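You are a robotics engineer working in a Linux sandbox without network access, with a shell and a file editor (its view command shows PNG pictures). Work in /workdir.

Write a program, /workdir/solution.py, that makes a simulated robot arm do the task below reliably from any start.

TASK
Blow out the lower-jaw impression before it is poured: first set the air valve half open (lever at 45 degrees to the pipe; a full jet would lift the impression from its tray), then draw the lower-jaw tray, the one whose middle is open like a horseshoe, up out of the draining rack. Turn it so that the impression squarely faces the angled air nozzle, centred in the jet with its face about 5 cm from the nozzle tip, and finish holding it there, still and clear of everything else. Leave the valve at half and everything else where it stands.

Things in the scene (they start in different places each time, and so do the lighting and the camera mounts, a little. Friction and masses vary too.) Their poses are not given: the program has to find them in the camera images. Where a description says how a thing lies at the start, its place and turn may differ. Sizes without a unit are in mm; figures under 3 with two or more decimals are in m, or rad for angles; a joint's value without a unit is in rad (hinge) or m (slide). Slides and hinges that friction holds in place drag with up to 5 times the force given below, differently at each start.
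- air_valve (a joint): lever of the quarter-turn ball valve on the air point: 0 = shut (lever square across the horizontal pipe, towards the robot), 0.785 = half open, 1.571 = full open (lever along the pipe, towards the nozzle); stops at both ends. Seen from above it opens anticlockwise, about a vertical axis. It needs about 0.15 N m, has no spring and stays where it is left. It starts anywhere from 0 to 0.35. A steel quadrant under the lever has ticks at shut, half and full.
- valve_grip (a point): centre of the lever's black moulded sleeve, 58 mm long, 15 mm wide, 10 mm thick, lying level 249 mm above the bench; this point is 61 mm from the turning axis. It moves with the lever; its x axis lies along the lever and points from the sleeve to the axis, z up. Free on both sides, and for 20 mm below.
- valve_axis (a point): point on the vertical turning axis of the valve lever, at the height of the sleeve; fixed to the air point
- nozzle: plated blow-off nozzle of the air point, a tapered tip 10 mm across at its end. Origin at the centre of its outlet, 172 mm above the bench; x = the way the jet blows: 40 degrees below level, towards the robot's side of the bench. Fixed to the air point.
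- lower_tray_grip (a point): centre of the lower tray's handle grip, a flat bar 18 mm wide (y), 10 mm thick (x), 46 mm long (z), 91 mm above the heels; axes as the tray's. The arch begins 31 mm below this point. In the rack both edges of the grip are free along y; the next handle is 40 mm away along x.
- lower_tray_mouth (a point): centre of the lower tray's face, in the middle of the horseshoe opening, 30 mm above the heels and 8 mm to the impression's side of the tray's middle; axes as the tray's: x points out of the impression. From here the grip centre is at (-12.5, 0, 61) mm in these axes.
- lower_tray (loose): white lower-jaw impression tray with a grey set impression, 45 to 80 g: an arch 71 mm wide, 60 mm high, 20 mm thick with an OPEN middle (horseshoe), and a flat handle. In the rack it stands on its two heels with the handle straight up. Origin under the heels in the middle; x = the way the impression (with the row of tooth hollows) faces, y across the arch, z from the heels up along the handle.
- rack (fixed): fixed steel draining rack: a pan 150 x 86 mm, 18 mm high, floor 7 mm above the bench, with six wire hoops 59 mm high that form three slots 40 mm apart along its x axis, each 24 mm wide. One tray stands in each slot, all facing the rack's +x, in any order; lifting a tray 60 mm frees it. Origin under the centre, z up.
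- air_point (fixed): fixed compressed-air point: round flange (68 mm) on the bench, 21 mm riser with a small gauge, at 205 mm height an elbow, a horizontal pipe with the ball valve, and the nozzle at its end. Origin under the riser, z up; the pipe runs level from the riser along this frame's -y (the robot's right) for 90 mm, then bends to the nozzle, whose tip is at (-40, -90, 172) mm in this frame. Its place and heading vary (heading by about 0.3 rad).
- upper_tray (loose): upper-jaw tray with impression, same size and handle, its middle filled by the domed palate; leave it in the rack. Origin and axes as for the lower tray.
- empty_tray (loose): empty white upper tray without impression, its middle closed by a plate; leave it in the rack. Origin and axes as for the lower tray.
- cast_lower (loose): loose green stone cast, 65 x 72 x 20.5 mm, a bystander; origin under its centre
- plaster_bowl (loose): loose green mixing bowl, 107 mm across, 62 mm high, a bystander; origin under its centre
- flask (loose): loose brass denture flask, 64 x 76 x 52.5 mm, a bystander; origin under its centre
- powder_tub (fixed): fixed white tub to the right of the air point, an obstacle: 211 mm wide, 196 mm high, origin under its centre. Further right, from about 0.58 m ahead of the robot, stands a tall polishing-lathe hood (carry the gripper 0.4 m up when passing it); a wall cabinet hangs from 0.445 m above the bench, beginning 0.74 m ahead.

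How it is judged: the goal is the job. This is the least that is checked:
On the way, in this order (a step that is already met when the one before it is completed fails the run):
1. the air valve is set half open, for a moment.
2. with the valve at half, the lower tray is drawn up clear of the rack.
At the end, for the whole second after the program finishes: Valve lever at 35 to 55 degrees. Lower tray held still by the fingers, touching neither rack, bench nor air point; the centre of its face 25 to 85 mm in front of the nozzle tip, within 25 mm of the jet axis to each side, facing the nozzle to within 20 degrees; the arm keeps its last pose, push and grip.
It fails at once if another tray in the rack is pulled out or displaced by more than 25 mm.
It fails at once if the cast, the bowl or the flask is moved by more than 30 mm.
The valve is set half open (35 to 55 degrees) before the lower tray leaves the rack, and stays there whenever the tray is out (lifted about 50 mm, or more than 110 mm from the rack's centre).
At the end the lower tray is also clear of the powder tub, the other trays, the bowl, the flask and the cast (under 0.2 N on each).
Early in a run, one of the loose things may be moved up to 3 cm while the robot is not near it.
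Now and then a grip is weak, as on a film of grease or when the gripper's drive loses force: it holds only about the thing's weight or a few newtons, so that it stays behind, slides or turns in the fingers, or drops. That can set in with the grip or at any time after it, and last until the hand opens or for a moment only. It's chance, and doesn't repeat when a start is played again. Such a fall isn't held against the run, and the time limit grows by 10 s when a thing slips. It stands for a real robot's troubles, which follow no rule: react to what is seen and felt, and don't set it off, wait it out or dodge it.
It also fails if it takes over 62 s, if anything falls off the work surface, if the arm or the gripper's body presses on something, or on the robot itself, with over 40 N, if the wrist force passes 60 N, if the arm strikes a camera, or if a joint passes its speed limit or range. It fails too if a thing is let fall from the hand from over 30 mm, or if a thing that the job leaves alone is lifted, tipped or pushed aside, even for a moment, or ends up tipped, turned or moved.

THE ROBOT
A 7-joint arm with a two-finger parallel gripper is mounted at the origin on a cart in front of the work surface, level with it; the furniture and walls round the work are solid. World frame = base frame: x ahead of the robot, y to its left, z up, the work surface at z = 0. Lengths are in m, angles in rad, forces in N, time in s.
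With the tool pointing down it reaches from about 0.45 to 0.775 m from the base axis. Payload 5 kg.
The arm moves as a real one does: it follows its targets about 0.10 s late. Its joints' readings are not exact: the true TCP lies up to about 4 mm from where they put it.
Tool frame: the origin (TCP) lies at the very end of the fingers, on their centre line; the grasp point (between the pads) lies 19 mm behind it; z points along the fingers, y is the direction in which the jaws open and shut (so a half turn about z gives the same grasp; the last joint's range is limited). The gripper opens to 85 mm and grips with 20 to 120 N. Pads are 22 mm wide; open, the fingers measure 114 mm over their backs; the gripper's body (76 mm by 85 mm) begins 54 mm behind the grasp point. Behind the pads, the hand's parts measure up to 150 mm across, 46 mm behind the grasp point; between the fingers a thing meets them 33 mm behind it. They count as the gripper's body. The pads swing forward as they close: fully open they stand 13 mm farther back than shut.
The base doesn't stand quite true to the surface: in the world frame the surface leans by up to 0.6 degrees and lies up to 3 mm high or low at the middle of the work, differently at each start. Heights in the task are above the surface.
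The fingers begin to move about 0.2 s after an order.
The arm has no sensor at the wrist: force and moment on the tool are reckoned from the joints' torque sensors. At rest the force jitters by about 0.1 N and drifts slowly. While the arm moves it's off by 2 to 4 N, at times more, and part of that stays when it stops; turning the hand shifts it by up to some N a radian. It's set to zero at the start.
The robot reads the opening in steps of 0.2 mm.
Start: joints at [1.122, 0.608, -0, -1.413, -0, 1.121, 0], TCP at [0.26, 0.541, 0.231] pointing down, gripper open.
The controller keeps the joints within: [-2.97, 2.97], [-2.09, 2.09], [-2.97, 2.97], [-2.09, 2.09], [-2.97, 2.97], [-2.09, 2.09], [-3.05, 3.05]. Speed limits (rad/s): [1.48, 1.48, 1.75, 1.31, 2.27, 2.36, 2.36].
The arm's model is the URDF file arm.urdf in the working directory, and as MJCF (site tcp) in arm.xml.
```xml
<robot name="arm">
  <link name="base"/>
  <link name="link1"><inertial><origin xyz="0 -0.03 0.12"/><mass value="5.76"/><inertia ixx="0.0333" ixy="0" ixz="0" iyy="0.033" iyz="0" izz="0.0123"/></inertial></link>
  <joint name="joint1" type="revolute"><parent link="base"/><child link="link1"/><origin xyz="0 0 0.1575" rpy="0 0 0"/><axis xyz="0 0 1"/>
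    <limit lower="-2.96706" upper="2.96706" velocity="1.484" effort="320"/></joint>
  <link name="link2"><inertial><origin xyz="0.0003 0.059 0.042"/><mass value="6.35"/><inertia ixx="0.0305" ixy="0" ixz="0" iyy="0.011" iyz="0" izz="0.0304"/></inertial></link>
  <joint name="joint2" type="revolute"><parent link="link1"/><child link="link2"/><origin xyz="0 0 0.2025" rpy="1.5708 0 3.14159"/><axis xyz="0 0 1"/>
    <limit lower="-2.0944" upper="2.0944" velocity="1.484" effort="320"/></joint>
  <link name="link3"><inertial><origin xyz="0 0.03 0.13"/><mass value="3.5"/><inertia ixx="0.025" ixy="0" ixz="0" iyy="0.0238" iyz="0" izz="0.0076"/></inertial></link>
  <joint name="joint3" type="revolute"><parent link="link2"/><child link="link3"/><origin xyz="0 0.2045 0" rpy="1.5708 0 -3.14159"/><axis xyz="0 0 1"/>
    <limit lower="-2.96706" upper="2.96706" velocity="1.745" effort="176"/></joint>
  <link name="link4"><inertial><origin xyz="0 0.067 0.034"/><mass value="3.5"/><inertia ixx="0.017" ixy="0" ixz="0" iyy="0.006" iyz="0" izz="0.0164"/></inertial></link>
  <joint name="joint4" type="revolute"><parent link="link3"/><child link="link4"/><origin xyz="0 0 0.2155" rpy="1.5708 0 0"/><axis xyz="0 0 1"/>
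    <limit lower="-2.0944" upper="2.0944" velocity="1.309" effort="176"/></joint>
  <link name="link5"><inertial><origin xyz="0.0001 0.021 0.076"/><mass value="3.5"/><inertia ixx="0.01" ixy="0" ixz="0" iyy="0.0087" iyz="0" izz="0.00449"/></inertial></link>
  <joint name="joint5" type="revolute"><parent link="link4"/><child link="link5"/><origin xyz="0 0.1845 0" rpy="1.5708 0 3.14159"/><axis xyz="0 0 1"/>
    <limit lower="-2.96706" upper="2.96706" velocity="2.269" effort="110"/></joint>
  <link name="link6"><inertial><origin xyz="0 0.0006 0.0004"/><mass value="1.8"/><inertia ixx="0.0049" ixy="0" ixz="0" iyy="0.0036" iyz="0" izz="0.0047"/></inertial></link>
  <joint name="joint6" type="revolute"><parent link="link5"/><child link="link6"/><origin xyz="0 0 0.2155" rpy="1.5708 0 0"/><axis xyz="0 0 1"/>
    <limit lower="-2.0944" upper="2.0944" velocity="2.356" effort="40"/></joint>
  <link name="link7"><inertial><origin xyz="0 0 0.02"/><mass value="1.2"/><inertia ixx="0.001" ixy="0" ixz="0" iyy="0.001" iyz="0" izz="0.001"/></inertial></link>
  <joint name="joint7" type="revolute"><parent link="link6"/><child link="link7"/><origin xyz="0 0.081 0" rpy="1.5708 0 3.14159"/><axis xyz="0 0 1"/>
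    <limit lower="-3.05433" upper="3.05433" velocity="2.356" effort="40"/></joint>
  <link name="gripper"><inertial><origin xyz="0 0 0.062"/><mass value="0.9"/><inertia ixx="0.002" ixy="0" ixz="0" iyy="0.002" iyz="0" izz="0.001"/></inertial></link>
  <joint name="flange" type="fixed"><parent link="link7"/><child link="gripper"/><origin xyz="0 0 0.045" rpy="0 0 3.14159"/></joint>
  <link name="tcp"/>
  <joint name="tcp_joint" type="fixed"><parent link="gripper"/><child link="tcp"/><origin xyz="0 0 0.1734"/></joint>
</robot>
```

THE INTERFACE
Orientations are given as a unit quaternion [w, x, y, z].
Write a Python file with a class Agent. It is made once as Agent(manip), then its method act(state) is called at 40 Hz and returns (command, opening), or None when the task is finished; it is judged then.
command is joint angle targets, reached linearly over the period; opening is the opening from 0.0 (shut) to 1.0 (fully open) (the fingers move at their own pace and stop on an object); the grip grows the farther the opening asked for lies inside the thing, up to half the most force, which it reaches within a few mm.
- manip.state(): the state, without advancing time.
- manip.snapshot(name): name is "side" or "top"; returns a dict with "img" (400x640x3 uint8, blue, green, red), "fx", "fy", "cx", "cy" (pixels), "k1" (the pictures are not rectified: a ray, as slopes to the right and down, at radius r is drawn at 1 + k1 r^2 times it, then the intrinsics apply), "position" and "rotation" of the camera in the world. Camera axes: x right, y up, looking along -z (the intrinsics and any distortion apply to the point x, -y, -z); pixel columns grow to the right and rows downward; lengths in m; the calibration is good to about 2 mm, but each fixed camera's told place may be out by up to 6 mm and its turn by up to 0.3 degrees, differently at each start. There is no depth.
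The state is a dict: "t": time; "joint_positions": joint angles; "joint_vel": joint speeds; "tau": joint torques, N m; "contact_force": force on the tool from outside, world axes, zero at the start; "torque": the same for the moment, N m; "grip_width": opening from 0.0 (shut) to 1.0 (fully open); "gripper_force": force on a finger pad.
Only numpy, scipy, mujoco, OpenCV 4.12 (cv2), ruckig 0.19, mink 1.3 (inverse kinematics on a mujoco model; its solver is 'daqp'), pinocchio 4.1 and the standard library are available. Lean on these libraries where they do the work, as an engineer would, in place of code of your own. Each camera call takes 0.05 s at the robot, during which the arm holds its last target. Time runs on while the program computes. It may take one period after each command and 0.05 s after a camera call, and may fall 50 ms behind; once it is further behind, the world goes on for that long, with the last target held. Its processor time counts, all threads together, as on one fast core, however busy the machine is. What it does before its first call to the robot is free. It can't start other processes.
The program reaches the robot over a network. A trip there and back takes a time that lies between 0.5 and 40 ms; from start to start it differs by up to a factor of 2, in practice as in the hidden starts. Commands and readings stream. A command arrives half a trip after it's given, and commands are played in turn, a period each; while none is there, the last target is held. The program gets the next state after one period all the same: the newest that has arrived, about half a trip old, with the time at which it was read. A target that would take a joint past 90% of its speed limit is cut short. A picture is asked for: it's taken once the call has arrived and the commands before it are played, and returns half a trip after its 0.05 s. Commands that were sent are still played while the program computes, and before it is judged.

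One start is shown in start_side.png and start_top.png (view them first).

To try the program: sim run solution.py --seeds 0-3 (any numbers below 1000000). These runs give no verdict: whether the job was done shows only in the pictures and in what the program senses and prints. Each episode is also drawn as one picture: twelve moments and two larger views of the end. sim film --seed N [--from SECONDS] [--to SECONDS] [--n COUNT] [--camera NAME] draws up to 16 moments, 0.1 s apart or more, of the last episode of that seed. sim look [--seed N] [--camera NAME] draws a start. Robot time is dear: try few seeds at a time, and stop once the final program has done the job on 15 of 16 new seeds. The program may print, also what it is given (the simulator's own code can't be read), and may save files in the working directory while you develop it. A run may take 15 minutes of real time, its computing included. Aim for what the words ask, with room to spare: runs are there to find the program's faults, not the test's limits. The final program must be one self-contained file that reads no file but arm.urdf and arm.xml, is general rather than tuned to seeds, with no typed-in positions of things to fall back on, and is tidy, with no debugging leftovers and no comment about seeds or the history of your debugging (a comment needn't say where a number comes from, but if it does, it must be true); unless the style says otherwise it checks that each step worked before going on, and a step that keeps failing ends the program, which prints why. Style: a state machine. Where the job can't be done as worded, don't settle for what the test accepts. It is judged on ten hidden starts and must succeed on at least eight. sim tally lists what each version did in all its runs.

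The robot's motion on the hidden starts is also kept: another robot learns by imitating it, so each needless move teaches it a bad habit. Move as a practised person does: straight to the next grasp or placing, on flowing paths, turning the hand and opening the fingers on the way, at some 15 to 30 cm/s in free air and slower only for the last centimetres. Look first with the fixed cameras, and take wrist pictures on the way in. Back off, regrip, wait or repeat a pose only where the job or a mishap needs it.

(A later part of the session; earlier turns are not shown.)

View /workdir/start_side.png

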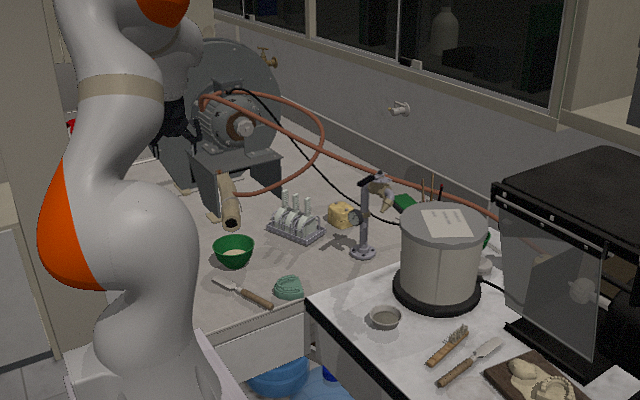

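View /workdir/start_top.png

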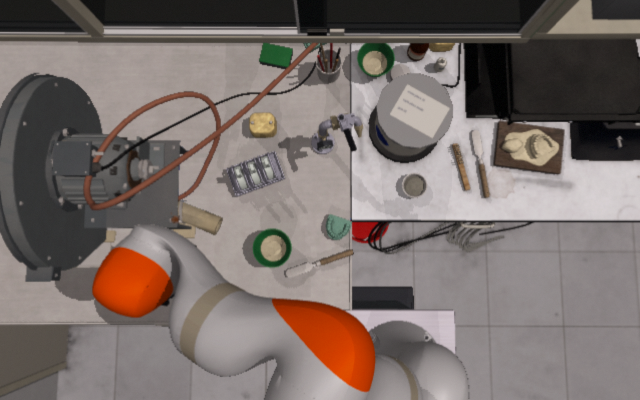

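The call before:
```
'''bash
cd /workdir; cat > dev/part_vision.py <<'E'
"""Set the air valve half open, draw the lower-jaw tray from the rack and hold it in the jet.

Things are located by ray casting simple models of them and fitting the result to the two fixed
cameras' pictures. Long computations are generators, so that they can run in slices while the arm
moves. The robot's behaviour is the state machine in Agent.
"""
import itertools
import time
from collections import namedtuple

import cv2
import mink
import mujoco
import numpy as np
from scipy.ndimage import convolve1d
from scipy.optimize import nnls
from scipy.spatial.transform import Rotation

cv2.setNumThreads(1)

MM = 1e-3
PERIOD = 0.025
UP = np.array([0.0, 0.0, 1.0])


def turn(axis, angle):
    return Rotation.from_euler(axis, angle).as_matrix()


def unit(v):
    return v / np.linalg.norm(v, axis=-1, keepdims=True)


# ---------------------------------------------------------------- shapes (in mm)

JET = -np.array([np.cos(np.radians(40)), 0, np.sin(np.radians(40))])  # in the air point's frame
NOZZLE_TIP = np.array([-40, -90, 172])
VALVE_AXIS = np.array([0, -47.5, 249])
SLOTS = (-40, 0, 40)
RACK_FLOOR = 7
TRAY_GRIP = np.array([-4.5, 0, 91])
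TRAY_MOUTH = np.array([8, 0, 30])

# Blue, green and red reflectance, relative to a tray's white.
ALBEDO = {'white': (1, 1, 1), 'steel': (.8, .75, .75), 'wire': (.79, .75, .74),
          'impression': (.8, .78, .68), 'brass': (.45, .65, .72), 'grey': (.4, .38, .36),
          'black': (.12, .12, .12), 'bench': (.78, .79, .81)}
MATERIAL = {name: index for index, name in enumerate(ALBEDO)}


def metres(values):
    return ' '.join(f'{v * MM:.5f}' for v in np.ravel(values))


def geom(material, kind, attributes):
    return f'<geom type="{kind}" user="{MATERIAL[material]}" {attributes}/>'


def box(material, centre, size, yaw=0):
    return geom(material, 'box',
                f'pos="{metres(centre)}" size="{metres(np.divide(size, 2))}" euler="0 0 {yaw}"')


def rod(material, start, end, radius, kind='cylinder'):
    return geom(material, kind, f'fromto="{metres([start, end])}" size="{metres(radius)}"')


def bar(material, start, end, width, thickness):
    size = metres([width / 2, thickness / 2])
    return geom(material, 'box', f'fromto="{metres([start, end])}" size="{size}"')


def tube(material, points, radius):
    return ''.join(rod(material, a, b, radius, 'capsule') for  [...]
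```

```text
0 air [ 0.648  0.216 -0.127  0.024] 0.50 [1.02 0.53] 1.20s | rack [0.523 0.376 1.708] [-0.1 -1.9  0.   1.4  0.   1.4] 0.61 [0.74 0.64 0.21] [ 0.2 -0.3  0.   0.2] 2.63s 0.086
1 air [ 0.587  0.281 -0.008  0.146] 0.53 [1.15 0.47] 0.87s | rack [0.515 0.408 2.125] [-0.2  0.5 -0.2 -1.4  0.  -3. ] 0.53 [0.96 0.91 0.15] [-0.1 -0.1  0.1 -0.1] 2.56s 0.118
2 air [0.655 0.271 0.008 0.172] 0.48 [1.03 0.54] 1.23s | rack [0.507 0.38  1.739] [-0.2  0.6 -0.   0.7 -0.3  0.1] 0.61 [0.83 0.68 0.2 ] [ 0.2  0.  -0.1  0.2] 2.64s 0.063
3 air [ 0.633  0.31  -0.166  0.362] 0.50 [0.85 0.49] 1.22s | rack [0.494 0.365 1.965] [ 0.   1.5 -0.8  0.3  0.1 -1.3] 0.58 [1.03 0.67 0.26] [ 0.1  0.2 -0.1  0. ] 2.54s 0.105
4 air [0.646 0.229 0.183 0.303] 0.57 [1.2  0.51] 1.21s | rack [0.533 0.386 1.734] [-0.3  0.2 -0.1 -1.   0.3 -0.1] 0.59 [1.09 0.68 0.21] [-0.3 -0.1  0.2 -0.3] 2.17s 0.042
5 air [0.656 0.249 0.109 0.089] 0.50 [1.17 0.47] 1.37s | rack [0.529 0.401 1.828] [-0.   1.7 -0.6 -1.1 -0.3  2.1] 0.54 [1.18 0.72 0.11] [-0.3 -0.2  0.3 -0.3] 2.42s 0.087
6 air [0.623 0.243 0.144 0.025] 0.55 [1.21 0.26] 0.98s | rack [0.52  0.377 1.87 ] [-0.8  1.   0.4 -0.2 -0.  -1.8] 0.62 [0.85 0.51 0.23] [ 0.2 -0.1 -0.1  0.2] 2.62s 0.084
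7 air [ 0.567  0.215 -0.074  0.228] 0.50 [0.89 0.5 ] 1.38s | rack [0.521 0.408 1.802] [-0.8 -0.1 -0.7  1.7  0.2  0.5] 0.64 [1.22 0.72 0.23] [ 0.1 -0.  -0.   0.1] 2.19s 0.035
8 air [0.653 0.261 0.268 0.04 ] 0.45 [1.06 0.49] 0.92s | rack [0.507 0.404 2.056] [-0.7 -1.2  0.6 -0.7 -0.7 -0.8] 0.59 [0.95 0.59 0.2 ] [ 0. -0. -0.  0.] 2.41s 0.051
9 air [ 0.657  0.256 -0.005  0.248] 0.58 [1.32 0.3 ] 1.20s | rack [0.534 0.378 2.045] [-1.   0.7  0.2  0.9 -0.3 -0.5] 0.58 [0.78 0.51 0.19] [-0.1 -0.3  0.2 -0. ] 2.48s 0.032
10 air [0.629 0.228 0.239 0.124] 0.42 [0.99 0.31] 1.32s | rack [0.537 0.375 1.764] [ 0.1 -0.2 -0.2 -2.2  0.1  0.3] 0.49 [1.11 0.84 0.27] [-0.1 -0.2  0.2 -0. ] 2.62s 0.034
11 air [ 0.583  0.21  -0.056  0.181] 0.49 [1.09 0.46] 0.97s | rack [0.491 0.384 1.719] [ 0.2 -0.5 -0.4  1.5  0.3  0.4] 0.49 [0.41 0.31 0.26] [ 0.1  0.5 -0.2 -0.1] 2.07s 0.026
12 air [0.575 0.263 0.152 0.305] 0.53 [1.08 0.32] 1.11s | rack [0.5   0.413 1.783] [-0.8 -0.9 -0.6 -0.9  0.   2.1] 0.60 [0.8  0.52 0.22] [-0.1  0.5 -0.1 -0.2] 1.92s 0.046
13 air [0.676 0.233 0.211 0.332] 0.48 [1.03 0.45] 1.23s | rack [0.534 0.406 1.818] [-0.9 -0.7 -0.9  1.2  0.3  1.6] 0.57 [1.01 0.5  0.3 ] [-0.2 -0.1  0.1 -0.1] 2.51s 0.038
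14 air [0.627 0.231 0.248 0.2  ] 0.44 [0.95 0.42] 0.78s | rack [0.531 0.382 2.08 ] [-0.2  0.6 -0.1 -0.3 -0.4  0.7] 0.61 [1.12 0.79 0.17] [-0.1 -0.2  0.1 -0. ] 2.61s 0.029
15 air [0.61  0.262 0.259 0.165] 0.45 [1.08 0.34] 1.24s | rack [0.525 0.403 1.72 ] [ 0.   1.8 -0.  -1.6 -0.1  2.4] 0.57 [0.98 0.63 0.23] [-0.1 -0.1  0.1 -0.1] 2.41s 0.034
16 air [0.656 0.244 0.291 0.091] 0.50 [1.14 0.28] 1.34s | rack [0.519 0.385 1.858] [-0.1  0.4  0.5 -2.5 -0.3  0.3] 0.58 [0.99 0.7  0.21] [-0.1  0.2 -0.  -0.2] 2.63s 0.047
17 air [ 0.665  0.277 -0.066  0.152] 0.55 [1.14 0.45] 1.13s | rack [0.534 0.373 1.863] [-0.6  1.7 -0.3 -0.4  0.1 -1. ] 0.59 [0.78 0.51 0.23] [-0.   0.1 -0.1 -0. ] 1.97s 0.031
18 air [ 0.617  0.217 -0.085  0.2  ] 0.50 [0.92 0.53] 1.09s | rack [0.51  0.4   1.735] [ 0.2  1.4  0.2  0.5 -0.6 -1.9] 0.57 [0.95 0.63 0.27] [-0.1  0.2 -0.  -0.2] 2.39s 0.024
19 air [ 0.643  0.258 -0.119  0.017] 0.41 [1.03 0.33] 1.13s | rack [0.511 0.41  1.728] [-0.1 -0.4 -0.4 -0.3 -0.3  0.7] 0.55 [1.12 0.59 0.19] [-0.1  0.1 -0.  -0.1] 2.15s 0.032
20 air [0.573 0.231 0.061 0.239] 0.49 [0.92 0.36] 0.76s | rack [0.506 0.388 1.931] [-0.6 -2.5 -0.6 -2.6 -0.  -0.7] 0.40 [0.76 0.62 0.23] [-0.2 -0.1  0.1 -0.2] 1.73s 0.031
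21 air [0.578 0.194 0.051 0.227] 0.55 [1.03 0.45] 1.27s | rack [0.53  0.394 1.744] [ 0.5 -1.2  0.1  2.   0.8  1. ] 0.54 [0.97 0.77 0.24] [ 0.  -0.2  0.1  0.1] 2.26s 0.031
22 air [ 0.653  0.308 -0.055 -0.003] 0.46 [1.14 0.47] 0.84s | rack [0.51  0.374 1.992] [-0.1 -2.   0.4  1.2 -0.5 -1.1] 0.55 [1.04 0.72 0.29] [ 0.1  0.2 -0.1 -0. ] 1.57s 0.018
23 air [ 0.615  0.231 -0.133  0.2  ] 0.51 [1.2  0.52] 1.17s | rack [0.525 0.397 1.754] [-0.8 -0.4  0.1  1.6  0.2 -1.1] 0.50 [0.53 0.39 0.19] [ 0.1  0.1 -0.1  0.1] 2.49s 0.032
24 air [0.601 0.191 0.148 0.138] 0.57 [1.17 0.66] 1.23s | rack [0.509 0.385 1.93 ] [ 0.1 -1.6 -0.2  0.1  0.1  0.7] 0.61 [0.9  0.63 0.26] [-0.2  0.1  0.  -0.2] 1.78s 0.032
25 air [0.633 0.326 0.034 0.031] 0.49 [1.26 0.52] 0.91s | rack [0.5   0.365 1.879] [-0.   1.6 -0.4 -0.7 -0.5 -0.5] 0.46 [0.58 0.43 0.18] [-0.2  0.2 -0.  -0.2] 2.24s 0.049
26 air [0.667 0.26  0.263 0.252] 0.47 [1.15 0.32] 1.12s | rack [0.514 0.374 2.015] [ 0.5 -0.7  0.2 -0.5 -0.3 -1.9] 0.62 [1.05 0.71 0.2 ] [ 0.1  0.  -0.   0.1] 2.68s 0.076
27 air [0.626 0.214 0.153 0.302] 0.49 [0.99 0.46] 1.12s | rack [0.525 0.379 1.847] [0.5 1.4 0.7 0.5 0.1 1.4] 0.54 [0.9  0.72 0.22] [-0.1  0.   0.  -0.1] 2.00s 0.032
28 air [0.578 0.231 0.013 0.065] 0.55 [1.3  0.44] 0.77s | rack [0.533 0.408 1.716] [ 0.5 -1.  -0.4 -0.2  0.1  2. ] 0.53 [0.56 0.46 0.18] [-0.1  0.   0.  -0.1] 1.85s 0.028
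29 air [0.634 0.306 0.006 0.152] 0.44 [1.07 0.49] 1.04s | rack [0.494 0.39  1.814] [ 0.4  1.5 -0.8 -2.  -0.9 -1.2] 0.53 [0.91 0.56 0.23] [-0.1  0.2 -0.  -0.1] 1.68s 0.026
30 air [ 0.647  0.264 -0.079  0.21 ] 0.46 [1.04 0.4 ] 1.07s | rack [0.501 0.385 1.971] [ 0.5 -0.6  0.4  0.9 -0.1 -0.7] 0.50 [0.74 0.66 0.14] [-0.1  0.2 -0.  -0.2] 2.44s 0.031
31 air [0.621 0.247 0.091 0.206] 0.55 [1.06 0.48] 1.14s | rack [0.533 0.367 1.926] [ 0.3 -1.4  0.3 -2.4  0.9 -2.4] 0.39 [0.73 0.61 0.11] [-0.   0.2 -0.1 -0.1] 2.57s 0.032
32 air [0.609 0.21  0.228 0.082] 0.49 [1.1  0.42] 1.20s | rack [0.54  0.386 2.042] [-0.5  1.2  0.2  0.1  0.6 -1.7] 0.61 [1.19 0.72 0.26] [-0.2 -0.1  0.1 -0.1] 2.55s 0.035
33 air [ 0.658  0.277 -0.113  0.326] 0.50 [1.26 0.31] 1.20s | rack [0.512 0.39  1.815] [-0.2 -2.   0.3 -1.7 -0.1 -1.1] 0.52 [1.07 0.87 0.22] [-0.   0.4 -0.2 -0.1] 2.02s 0.033
34 air [ 0.626  0.35  -0.096  0.091] 0.48 [1.14 0.26] 1.14s | rack [0.492 0.408 1.995] [-0.1 -1.1  0.   1.5 -0.2  1.3] 0.48 [1.09 0.81 0.26] [ 0.1  0.1 -0.1  0.1] 2.27s 0.030
35 air [0.599 0.249 0.164 0.029] 0.46 [1.   0.48] 1.23s | rack [0.508 0.388 2.121] [ 0.5 -1.4 -1.1 -2.7  0.4  1. ] 0.63 [0.94 0.68 0.22] [-0.  0. -0. -0.] 1.96s 0.034
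36 air [0.567 0.223 0.272 0.206] 0.53 [1.26 0.53] 1.24s | rack [0.499 0.384 1.877] [-0.2  1.7  0.2  0.2 -0.4 -1.4] 0.60 [0.99 0.62 0.19] [-0.1 -0.   0.1 -0.1] 2.47s 0.032
37 air [0.59  0.26  0.083 0.2  ] 0.52 [1.12 0.46] 0.86s | rack [0.527 0.398 2.014] [-0.5 -2.  -0.6 -0.7 -0.6 -1.9] 0.65 [1.12 0.8  0.21] [ 0. -0.  0.  0.] 2.28s 0.022
38 air [0.606 0.234 0.088 0.206] 0.58 [1.1 0.3] 1.22s | rack [0.514 0.375 1.985] [-0.1  0.9  0.1 -1.5 -0.5  0. ] 0.65 [1.09 0.73 0.25] [-0.  -0.1  0.   0. ] 1.78s 0.029
39 air [0.664 0.218 0.238 0.082] 0.50 [1.15 0.48] 0.82s | rack [0.516 0.391 1.829] [-0.8 -2.1  0.1  0.5  0.7  0.7] 0.54 [0.96 0.55 0.23] [-0.   0.2 -0.1 -0.1] 1.57s 0.019
40 air [ 0.618  0.222 -0.08   0.113] 0.54 [1.01 0.35] 1.03s | rack [0.526 0.397 1.728] [-0.7 -1.8 -0.2  2.1 -0.3  0.6] 0.55 [0.96 0.64 0.19] [-0.1  0.   0.  -0.1] 1.85s 0.028
41 air [0.626 0.236 0.125 0.259] 0.53 [0.73 0.39] 0.76s | rack [0.538 0.402 2.071] [-0.3 -0.2  0.4 -0.8 -0.2  0.5] 0.60 [1.02 0.53 0.25] [-0.1 -0.   0.1 -0.1] 2.08s 0.043
42 air [0.617 0.198 0.202 0.108] 0.54 [1.06 0.27] 1.13s | rack [0.528 0.384 2.012] [-0.   1.  -0.1  1.1 -0.2 -0.4] 0.58 [0.84 0.5  0.24] [-0.1 -0.   0.1 -0.1] 1.90s 0.035
43 air [0.623 0.248 0.08  0.317] 0.50 [1.2  0.46] 1.22s | rack [0.524 0.368 2.078] [-0.7 -1.7  0.1 -2.  -0.  -1.1] 0.60 [1.24 0.89 0.27] [-0.2 -0.1  0.1 -0.2] 2.37s 0.062
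44 air [ 0.623  0.232 -0.056  0.28 ] 0.49 [1.34 0.48] 1.06s | rack [0.497 0.377 2.136] [ 0.3  1.8 -0.9  1.3  0.  -0. ] 0.57 [0.6  0.58 0.25] [-0.1  0.   0.1 -0.1] 1.89s 0.059
45 air [ 0.664  0.233 -0.111  0.016] 0.50 [1.19 0.3 ] 0.94s | rack [0.519 0.39  2.066] [ 0.3 -0.6 -0.2  0.3 -0.2 -0.5] 0.63 [0.8  0.48 0.18] [-0.2  0.1  0.  -0.2] 2.46s 0.031
46 air [ 0.628  0.232 -0.032  0.283] 0.44 [1.08 0.43] 0.91s | rack [0.535 0.369 1.98 ] [-0.5 -1.3  0.  -1.3 -0.2  1.4] 0.57 [1.12 0.75 0.3 ] [-0.2 -0.   0.1 -0.2] 1.67s 0.029
47 air [0.597 0.232 0.132 0.008] 0.51 [1.07 0.32] 1.21s | rack [0.528 0.4   1.745] [-0.4  1.7  0.1 -0.6 -0.4 -1. ] 0.58 [1.   0.6  0.27] [-0.1  0.   0.  -0.1] 2.41s 0.032
48 air [ 0.629  0.287 -0.129  0.251] 0.59 [1.27 0.47] 1.00s | rack [0.511 0.395 2.011] [-0.  -0.4  0.2  1.5  0.4 -1.4] 0.61 [0.72 0.49 0.24] [-0.1 -0.   0.1 -0.1] 2.25s 0.033
49 air [0.689 0.208 0.032 0.025] 0.44 [0.96 0.57] 1.13s | rack [0.51  0.394 1.974] [-0.6  1.4  0.1 -1.  -0.1 -1. ] 0.58 [0.96 0.61 0.2 ] [-0.3  0.1  0.1 -0.3] 2.66s 0.053
50 air [0.604 0.285 0.022 0.219] 0.46 [1.07 0.46] 0.97s | rack [0.532 0.407 2.142] [-0.7 -1.6 -0.5  0.2 -0.  -1.4] 0.60 [0.6  0.53 0.18] [ 0.1 -0.  -0.   0.1] 2.14s 0.081
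51 air [0.652 0.218 0.133 0.053] 0.51 [1.23 0.46] 1.30s | rack [0.538 0.38  1.802] [-0.7  1.3  0.1 -0.8 -0.1  0.2] 0.60 [0.99 0.61 0.23] [-0.1 -0.   0.1 -0.1] 2.30s 0.032
52 air [0.638 0.253 0.081 0.279] 0.50 [1.39 0.38] 1.27s | rack [0.521 0.393 1.701] [-0.3 -1.1  0.2  1.8 -0.1  1. ] 0.46 [0.94 0.78 0.21] [ 0.   0.2 -0.1 -0. ] 2.29s 0.063
53 air [0.65  0.267 0.032 0.015] 0.53 [1.16 0.35] 0.77s | rack [0.491 0.398 2.121] [-0.3  0.9 -0.6  1.2  0.6  1.4] 0.59 [0.88 0.74 0.2 ] [-0.1  0.2 -0.  -0.1] 2.69s 0.036
54 air [0.629 0.293 0.174 0.266] 0.52 [1.01 0.53] 1.14s | rack [0.502 0.391 1.959] [-0.7 -1.7 -0.8 -0.8  0.6  1.3] 0.58 [0.94 0.61 0.31] [-0.1  0.1  0.  -0.2] 2.44s 0.056
55 air [0.641 0.24  0.058 0.164] 0.52 [1.01 0.52] 1.22s | rack [0.532 0.408 1.805] [-0.5 -1.1  0.4  0.9 -0.6  0.2] 0.56 [0.89 0.52 0.33] [-0.3  0.1  0.1 -0.3] 1.83s 0.032
56 air [0.629 0.229 0.007 0.184] 0.50 [1.21 0.46] 0.92s | rack [0.528 0.366 2.027] [ 0.2 -1.5 -0.2 -0.9 -0.1 -0.3] 0.55 [0.74 0.73 0.2 ] [-0.1  0.1  0.  -0.1] 2.29s 0.039
57 air [0.677 0.232 0.014 0.267] 0.53 [0.96 0.42] 1.16s | rack [0.524 0.387 1.852] [ 0.3  1.6 -0.7 -1.8 -0.5 -0.5] 0.62 [1.12 0.75 0.19] [-0.1  0.   0.  -0.1] 2.53s 0.077
58 air [ 0.56   0.245  0.095 -0.006] 0.48 [0.95 0.43] 1.28s | rack [0.507 0.409 1.794] [ 0.3 -1.1  0.2 -2.1 -0.1  1.3] 0.50 [0.74 0.52 0.25] [-0.1 -0.   0.1 -0. ] 1.96s 0.057
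59 air [ 0.572  0.255 -0.089  0.3  ] 0.52 [1.23 0.45] 0.72s | rack [0.521 0.407 1.872] [-0.4 -0.3 -0.6 -2.1 -0.3  1.3] 0.62 [1.02 0.69 0.19] [-0.1  0.2 -0.  -0.1] 1.70s 0.025
60 air [ 0.677  0.245  0.088 -0.027] 0.48 [1.09 0.5 ] 0.96s | rack [0.508 0.364 2.143] [-0.1  0.3  0.2  0.1 -0.4 -1. ] 0.64 [0.89 0.66 0.23] [-0.   0.1 -0.  -0.1] 2.12s 0.045
61 air [0.63  0.255 0.298 0.277] 0.54 [1.07 0.54] 0.77s | rack [0.509 0.403 2.019] [ 0.1  0.5 -0.1  1.7 -0.6 -0.2] 0.64 [1.05 0.66 0.18] [-0.1 -0.1  0.1 -0.1] 1.94s 0.053
62 air [0.628 0.222 0.242 0.095] 0.52 [1.26 0.53] 1.02s | rack [0.521 0.401 1.815] [-0.7 -1.7 -0.   1.4  0.4 -0.5] 0.54 [0.88 0.54 0.26] [ 0.1 -0.  -0.   0.1] 2.02s 0.040
63 air [0.603 0.237 0.026 0.301] 0.48 [1.12 0.43] 1.21s | rack [0.52  0.414 1.927] [-0.4 -0.6 -0.3 -1.4  0.   2.3] 0.55 [0.95 0.89 0.22] [-0.2 -0.   0.1 -0.1] 1.96s 0.033
64 air [0.596 0.198 0.207 0.283] 0.56 [1.29 0.49] 0.90s | rack [0.539 0.39  1.844] [-0.2 -0.8 -0.1 -0.9 -0.9 -1.4] 0.58 [1.16 0.65 0.27] [ 0.1 -0.  -0.   0.1] 1.54s 0.023
65 air [0.541 0.218 0.106 0.346] 0.52 [1.   0.43] 0.99s | rack [0.491 0.41  1.802] [-0.3 -3.  -0.7 -1.4  1.2 -2.7] 0.18 [0.56 0.51 0.22] [ 1.4  1.7 -1.4  0.9] 1.45s 0.019
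66 air [ 0.655  0.269 -0.023  0.199] 0.51 [1.14 0.53] 1.11s | rack [0.538 0.399 1.984] [-1.   0.9 -0.2  1.1 -0.1  1.3] 0.64 [1.12 0.66 0.27] [-0.   0.1 -0.  -0.1] 2.53s 0.037
67 air [0.654 0.213 0.181 0.088] 0.52 [1.19 0.36] 1.00s | rack [0.512 0.37  1.828] [ 0.1  1.1 -0.4 -0.5 -0.8  0.9] 0.54 [0.74 0.55 0.17] [ 0.  0. -0.  0.] 1.85s 0.031
68 air [0.658 0.231 0.181 0.215] 0.53 [1.07 0.32] 0.76s | rack [0.517 0.39  2.14 ] [-0.1  0.6 -0.5 -0.3 -0.2 -1.2] 0.55 [0.55 0.47 0.24] [-0.2  0.1  0.1 -0.2] 1.79s 0.039
69 air [0.58  0.213 0.094 0.306] 0.52 [1.16 0.32] 0.78s | rack [0.521 0.389 2.029] [ 0.4  1.1 -0.2  1.  -0.9 -0. ] 0.61 [1.18 0.8  0.28] [ 0.1  0.  -0.   0.1] 2.20s 0.026
70 air [ 0.579  0.273 -0.082  0.102] 0.48 [1.07 0.57] 0.66s | rack [0.51  0.402 2.131] [-0.8 -1.6 -0.1 -0.1 -0.1 -0.3] 0.62 [0.99 0.87 0.09] [-0.1  0.1  0.  -0.1] 1.46s 0.018
71 air [0.587 0.264 0.018 0.056] 0.47 [1.17 0.36] 0.74s | rack [0.503 0.389 1.983] [-0.3  0.7 -0.3 -1.4  0.  -1. ] 0.60 [0.97 0.68 0.13] [ 0.1  0.2 -0.1  0. ] 1.80s 0.145
72 air [0.646 0.252 0.289 0.038] 0.41 [1.02 0.43] 1.15s | rack [0.533 0.365 1.755] [ 0.2 -0.9  0.4 -1.2 -0.1  0.8] 0.55 [1.04 0.8  0.12] [-0.1 -0.   0.1 -0.1] 2.09s 0.058
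73 air [ 0.674  0.245  0.287 -0.015] 0.54 [0.94 0.51] 0.72s | rack [0.514 0.38  2.139] [-0.4  0.9 -0.9 -1.5  0.1  0.9] 0.57 [0.52 0.42 0.25] [ 0.   0.1 -0.1 -0. ] 2.35s 0.080
74 air [0.593 0.24  0.013 0.134] 0.50 [0.99 0.5 ] 0.76s | rack [0.534 0.389 1.995] [-0.3  0.2 -0.2 -0.8  0.4  1.1] 0.44 [0.52 0.37 0.2 ] [-0.2 -0.1  0.1 -0.1] 2.38s 0.029
75 air [0.645 0.235 0.243 0.323] 0.51 [0.75 0.55] 0.97s | rack [0.501 0.373 2.009] [-1.5 -1.3  0.5  1.2  0.6 -1.6] 0.62 [0.68 0.57 0.23] [-0.1 -0.1  0.1 -0.1] 1.89s 0.056
76 air [0.664 0.214 0.262 0.126] 0.44 [1.07 0.37] 1.25s | rack [0.532 0.414 2.021] [-0.3 -1.7 -0.4 -1.7 -0.4 -1.1] 0.59 [0.69 0.49 0.19] [-0.2  0.1  0.1 -0.2] 2.32s 0.035
77 air [0.652 0.273 0.015 0.134] 0.51 [1.13 0.41] 0.92s | rack [0.53  0.391 1.85 ] [-0.4 -1.6 -0.2 -1.5  0.   0.4] 0.48 [0.7  0.52 0.21] [-0.1  0.1  0.  -0.1] 1.68s 0.123
78 air [0.651 0.255 0.098 0.092] 0.55 [1.11 0.56] 1.19s | rack [0.513 0.41  2.073] [ 0.1  1.1 -0.2  0.3  0.   0.7] 0.66 [1.34 0.74 0.21] [-0.  -0.1  0.  -0. ] 1.89s 0.038
79 air [0.645 0.247 0.192 0.002] 0.45 [1.14 0.31] 1.08s | rack [0.536 0.366 1.717] [-0.6 -1.8 -0.6 -1.7 -0.3  0.1] 0.56 [1.2  0.92 0.28] [-0.   0.1 -0.  -0.1] 2.27s 0.033
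80 air [ 0.594  0.216 -0.085  0.096] 0.47 [1.02 0.4 ] 0.72s | rack [0.527 0.365 1.964] [-0.4 -1.2 -0.4 -1.2 -0.1 -1.2] 0.60 [0.97 0.71 0.26] [ 0.  0. -0.  0.] 1.48s 0.020
81 air [0.598 0.255 0.037 0.125] 0.52 [0.9  0.33] 0.71s | rack [0.512 0.374 1.973] [-0.2  1.2 -0.2 -0.6 -0.6 -2.3] 0.59 [1.   0.7  0.22] [ 0.   0.1 -0.1 -0. ] 1.48s 0.018
82 air [0.647 0.249 0.192 0.143] 0.56 [1.12 0.43] 0.84s | rack [0.542 0.409 2.141] [ 0.1 -0.9 -0.3  1.8  0.6 -0.9] 0.65 [0.9  0.51 0.24] [-0.1  0.3 -0.1 -0.2] 1.78s 0.027
83 air [0.573 0.217 0.211 0.043] 0.59 [1.29 0.53] 0.72s | rack [0.508 0.367 1.84 ] [-0.1  0.  -0.5 -0.8 -0.5  0.3] 0.64 [0.97 0.61 0.19] [-0.1  0.   0.  -0.1] 1.57s 0.020
84 air [0.586 0.242 0.228 0.115] 0.48 [1.25 0.43] 0.80s | rack [0.528 0.409 2.096] [-0.1 -1.4 -0.3  0.2 -0.4  1. ] 0.60 [1.2  0.94 0.16] [-0.1 -0.1  0.1 -0.1] 1.71s 0.029

real	1m13.270s
user	4m30.292s
sys	0m8.120s
```

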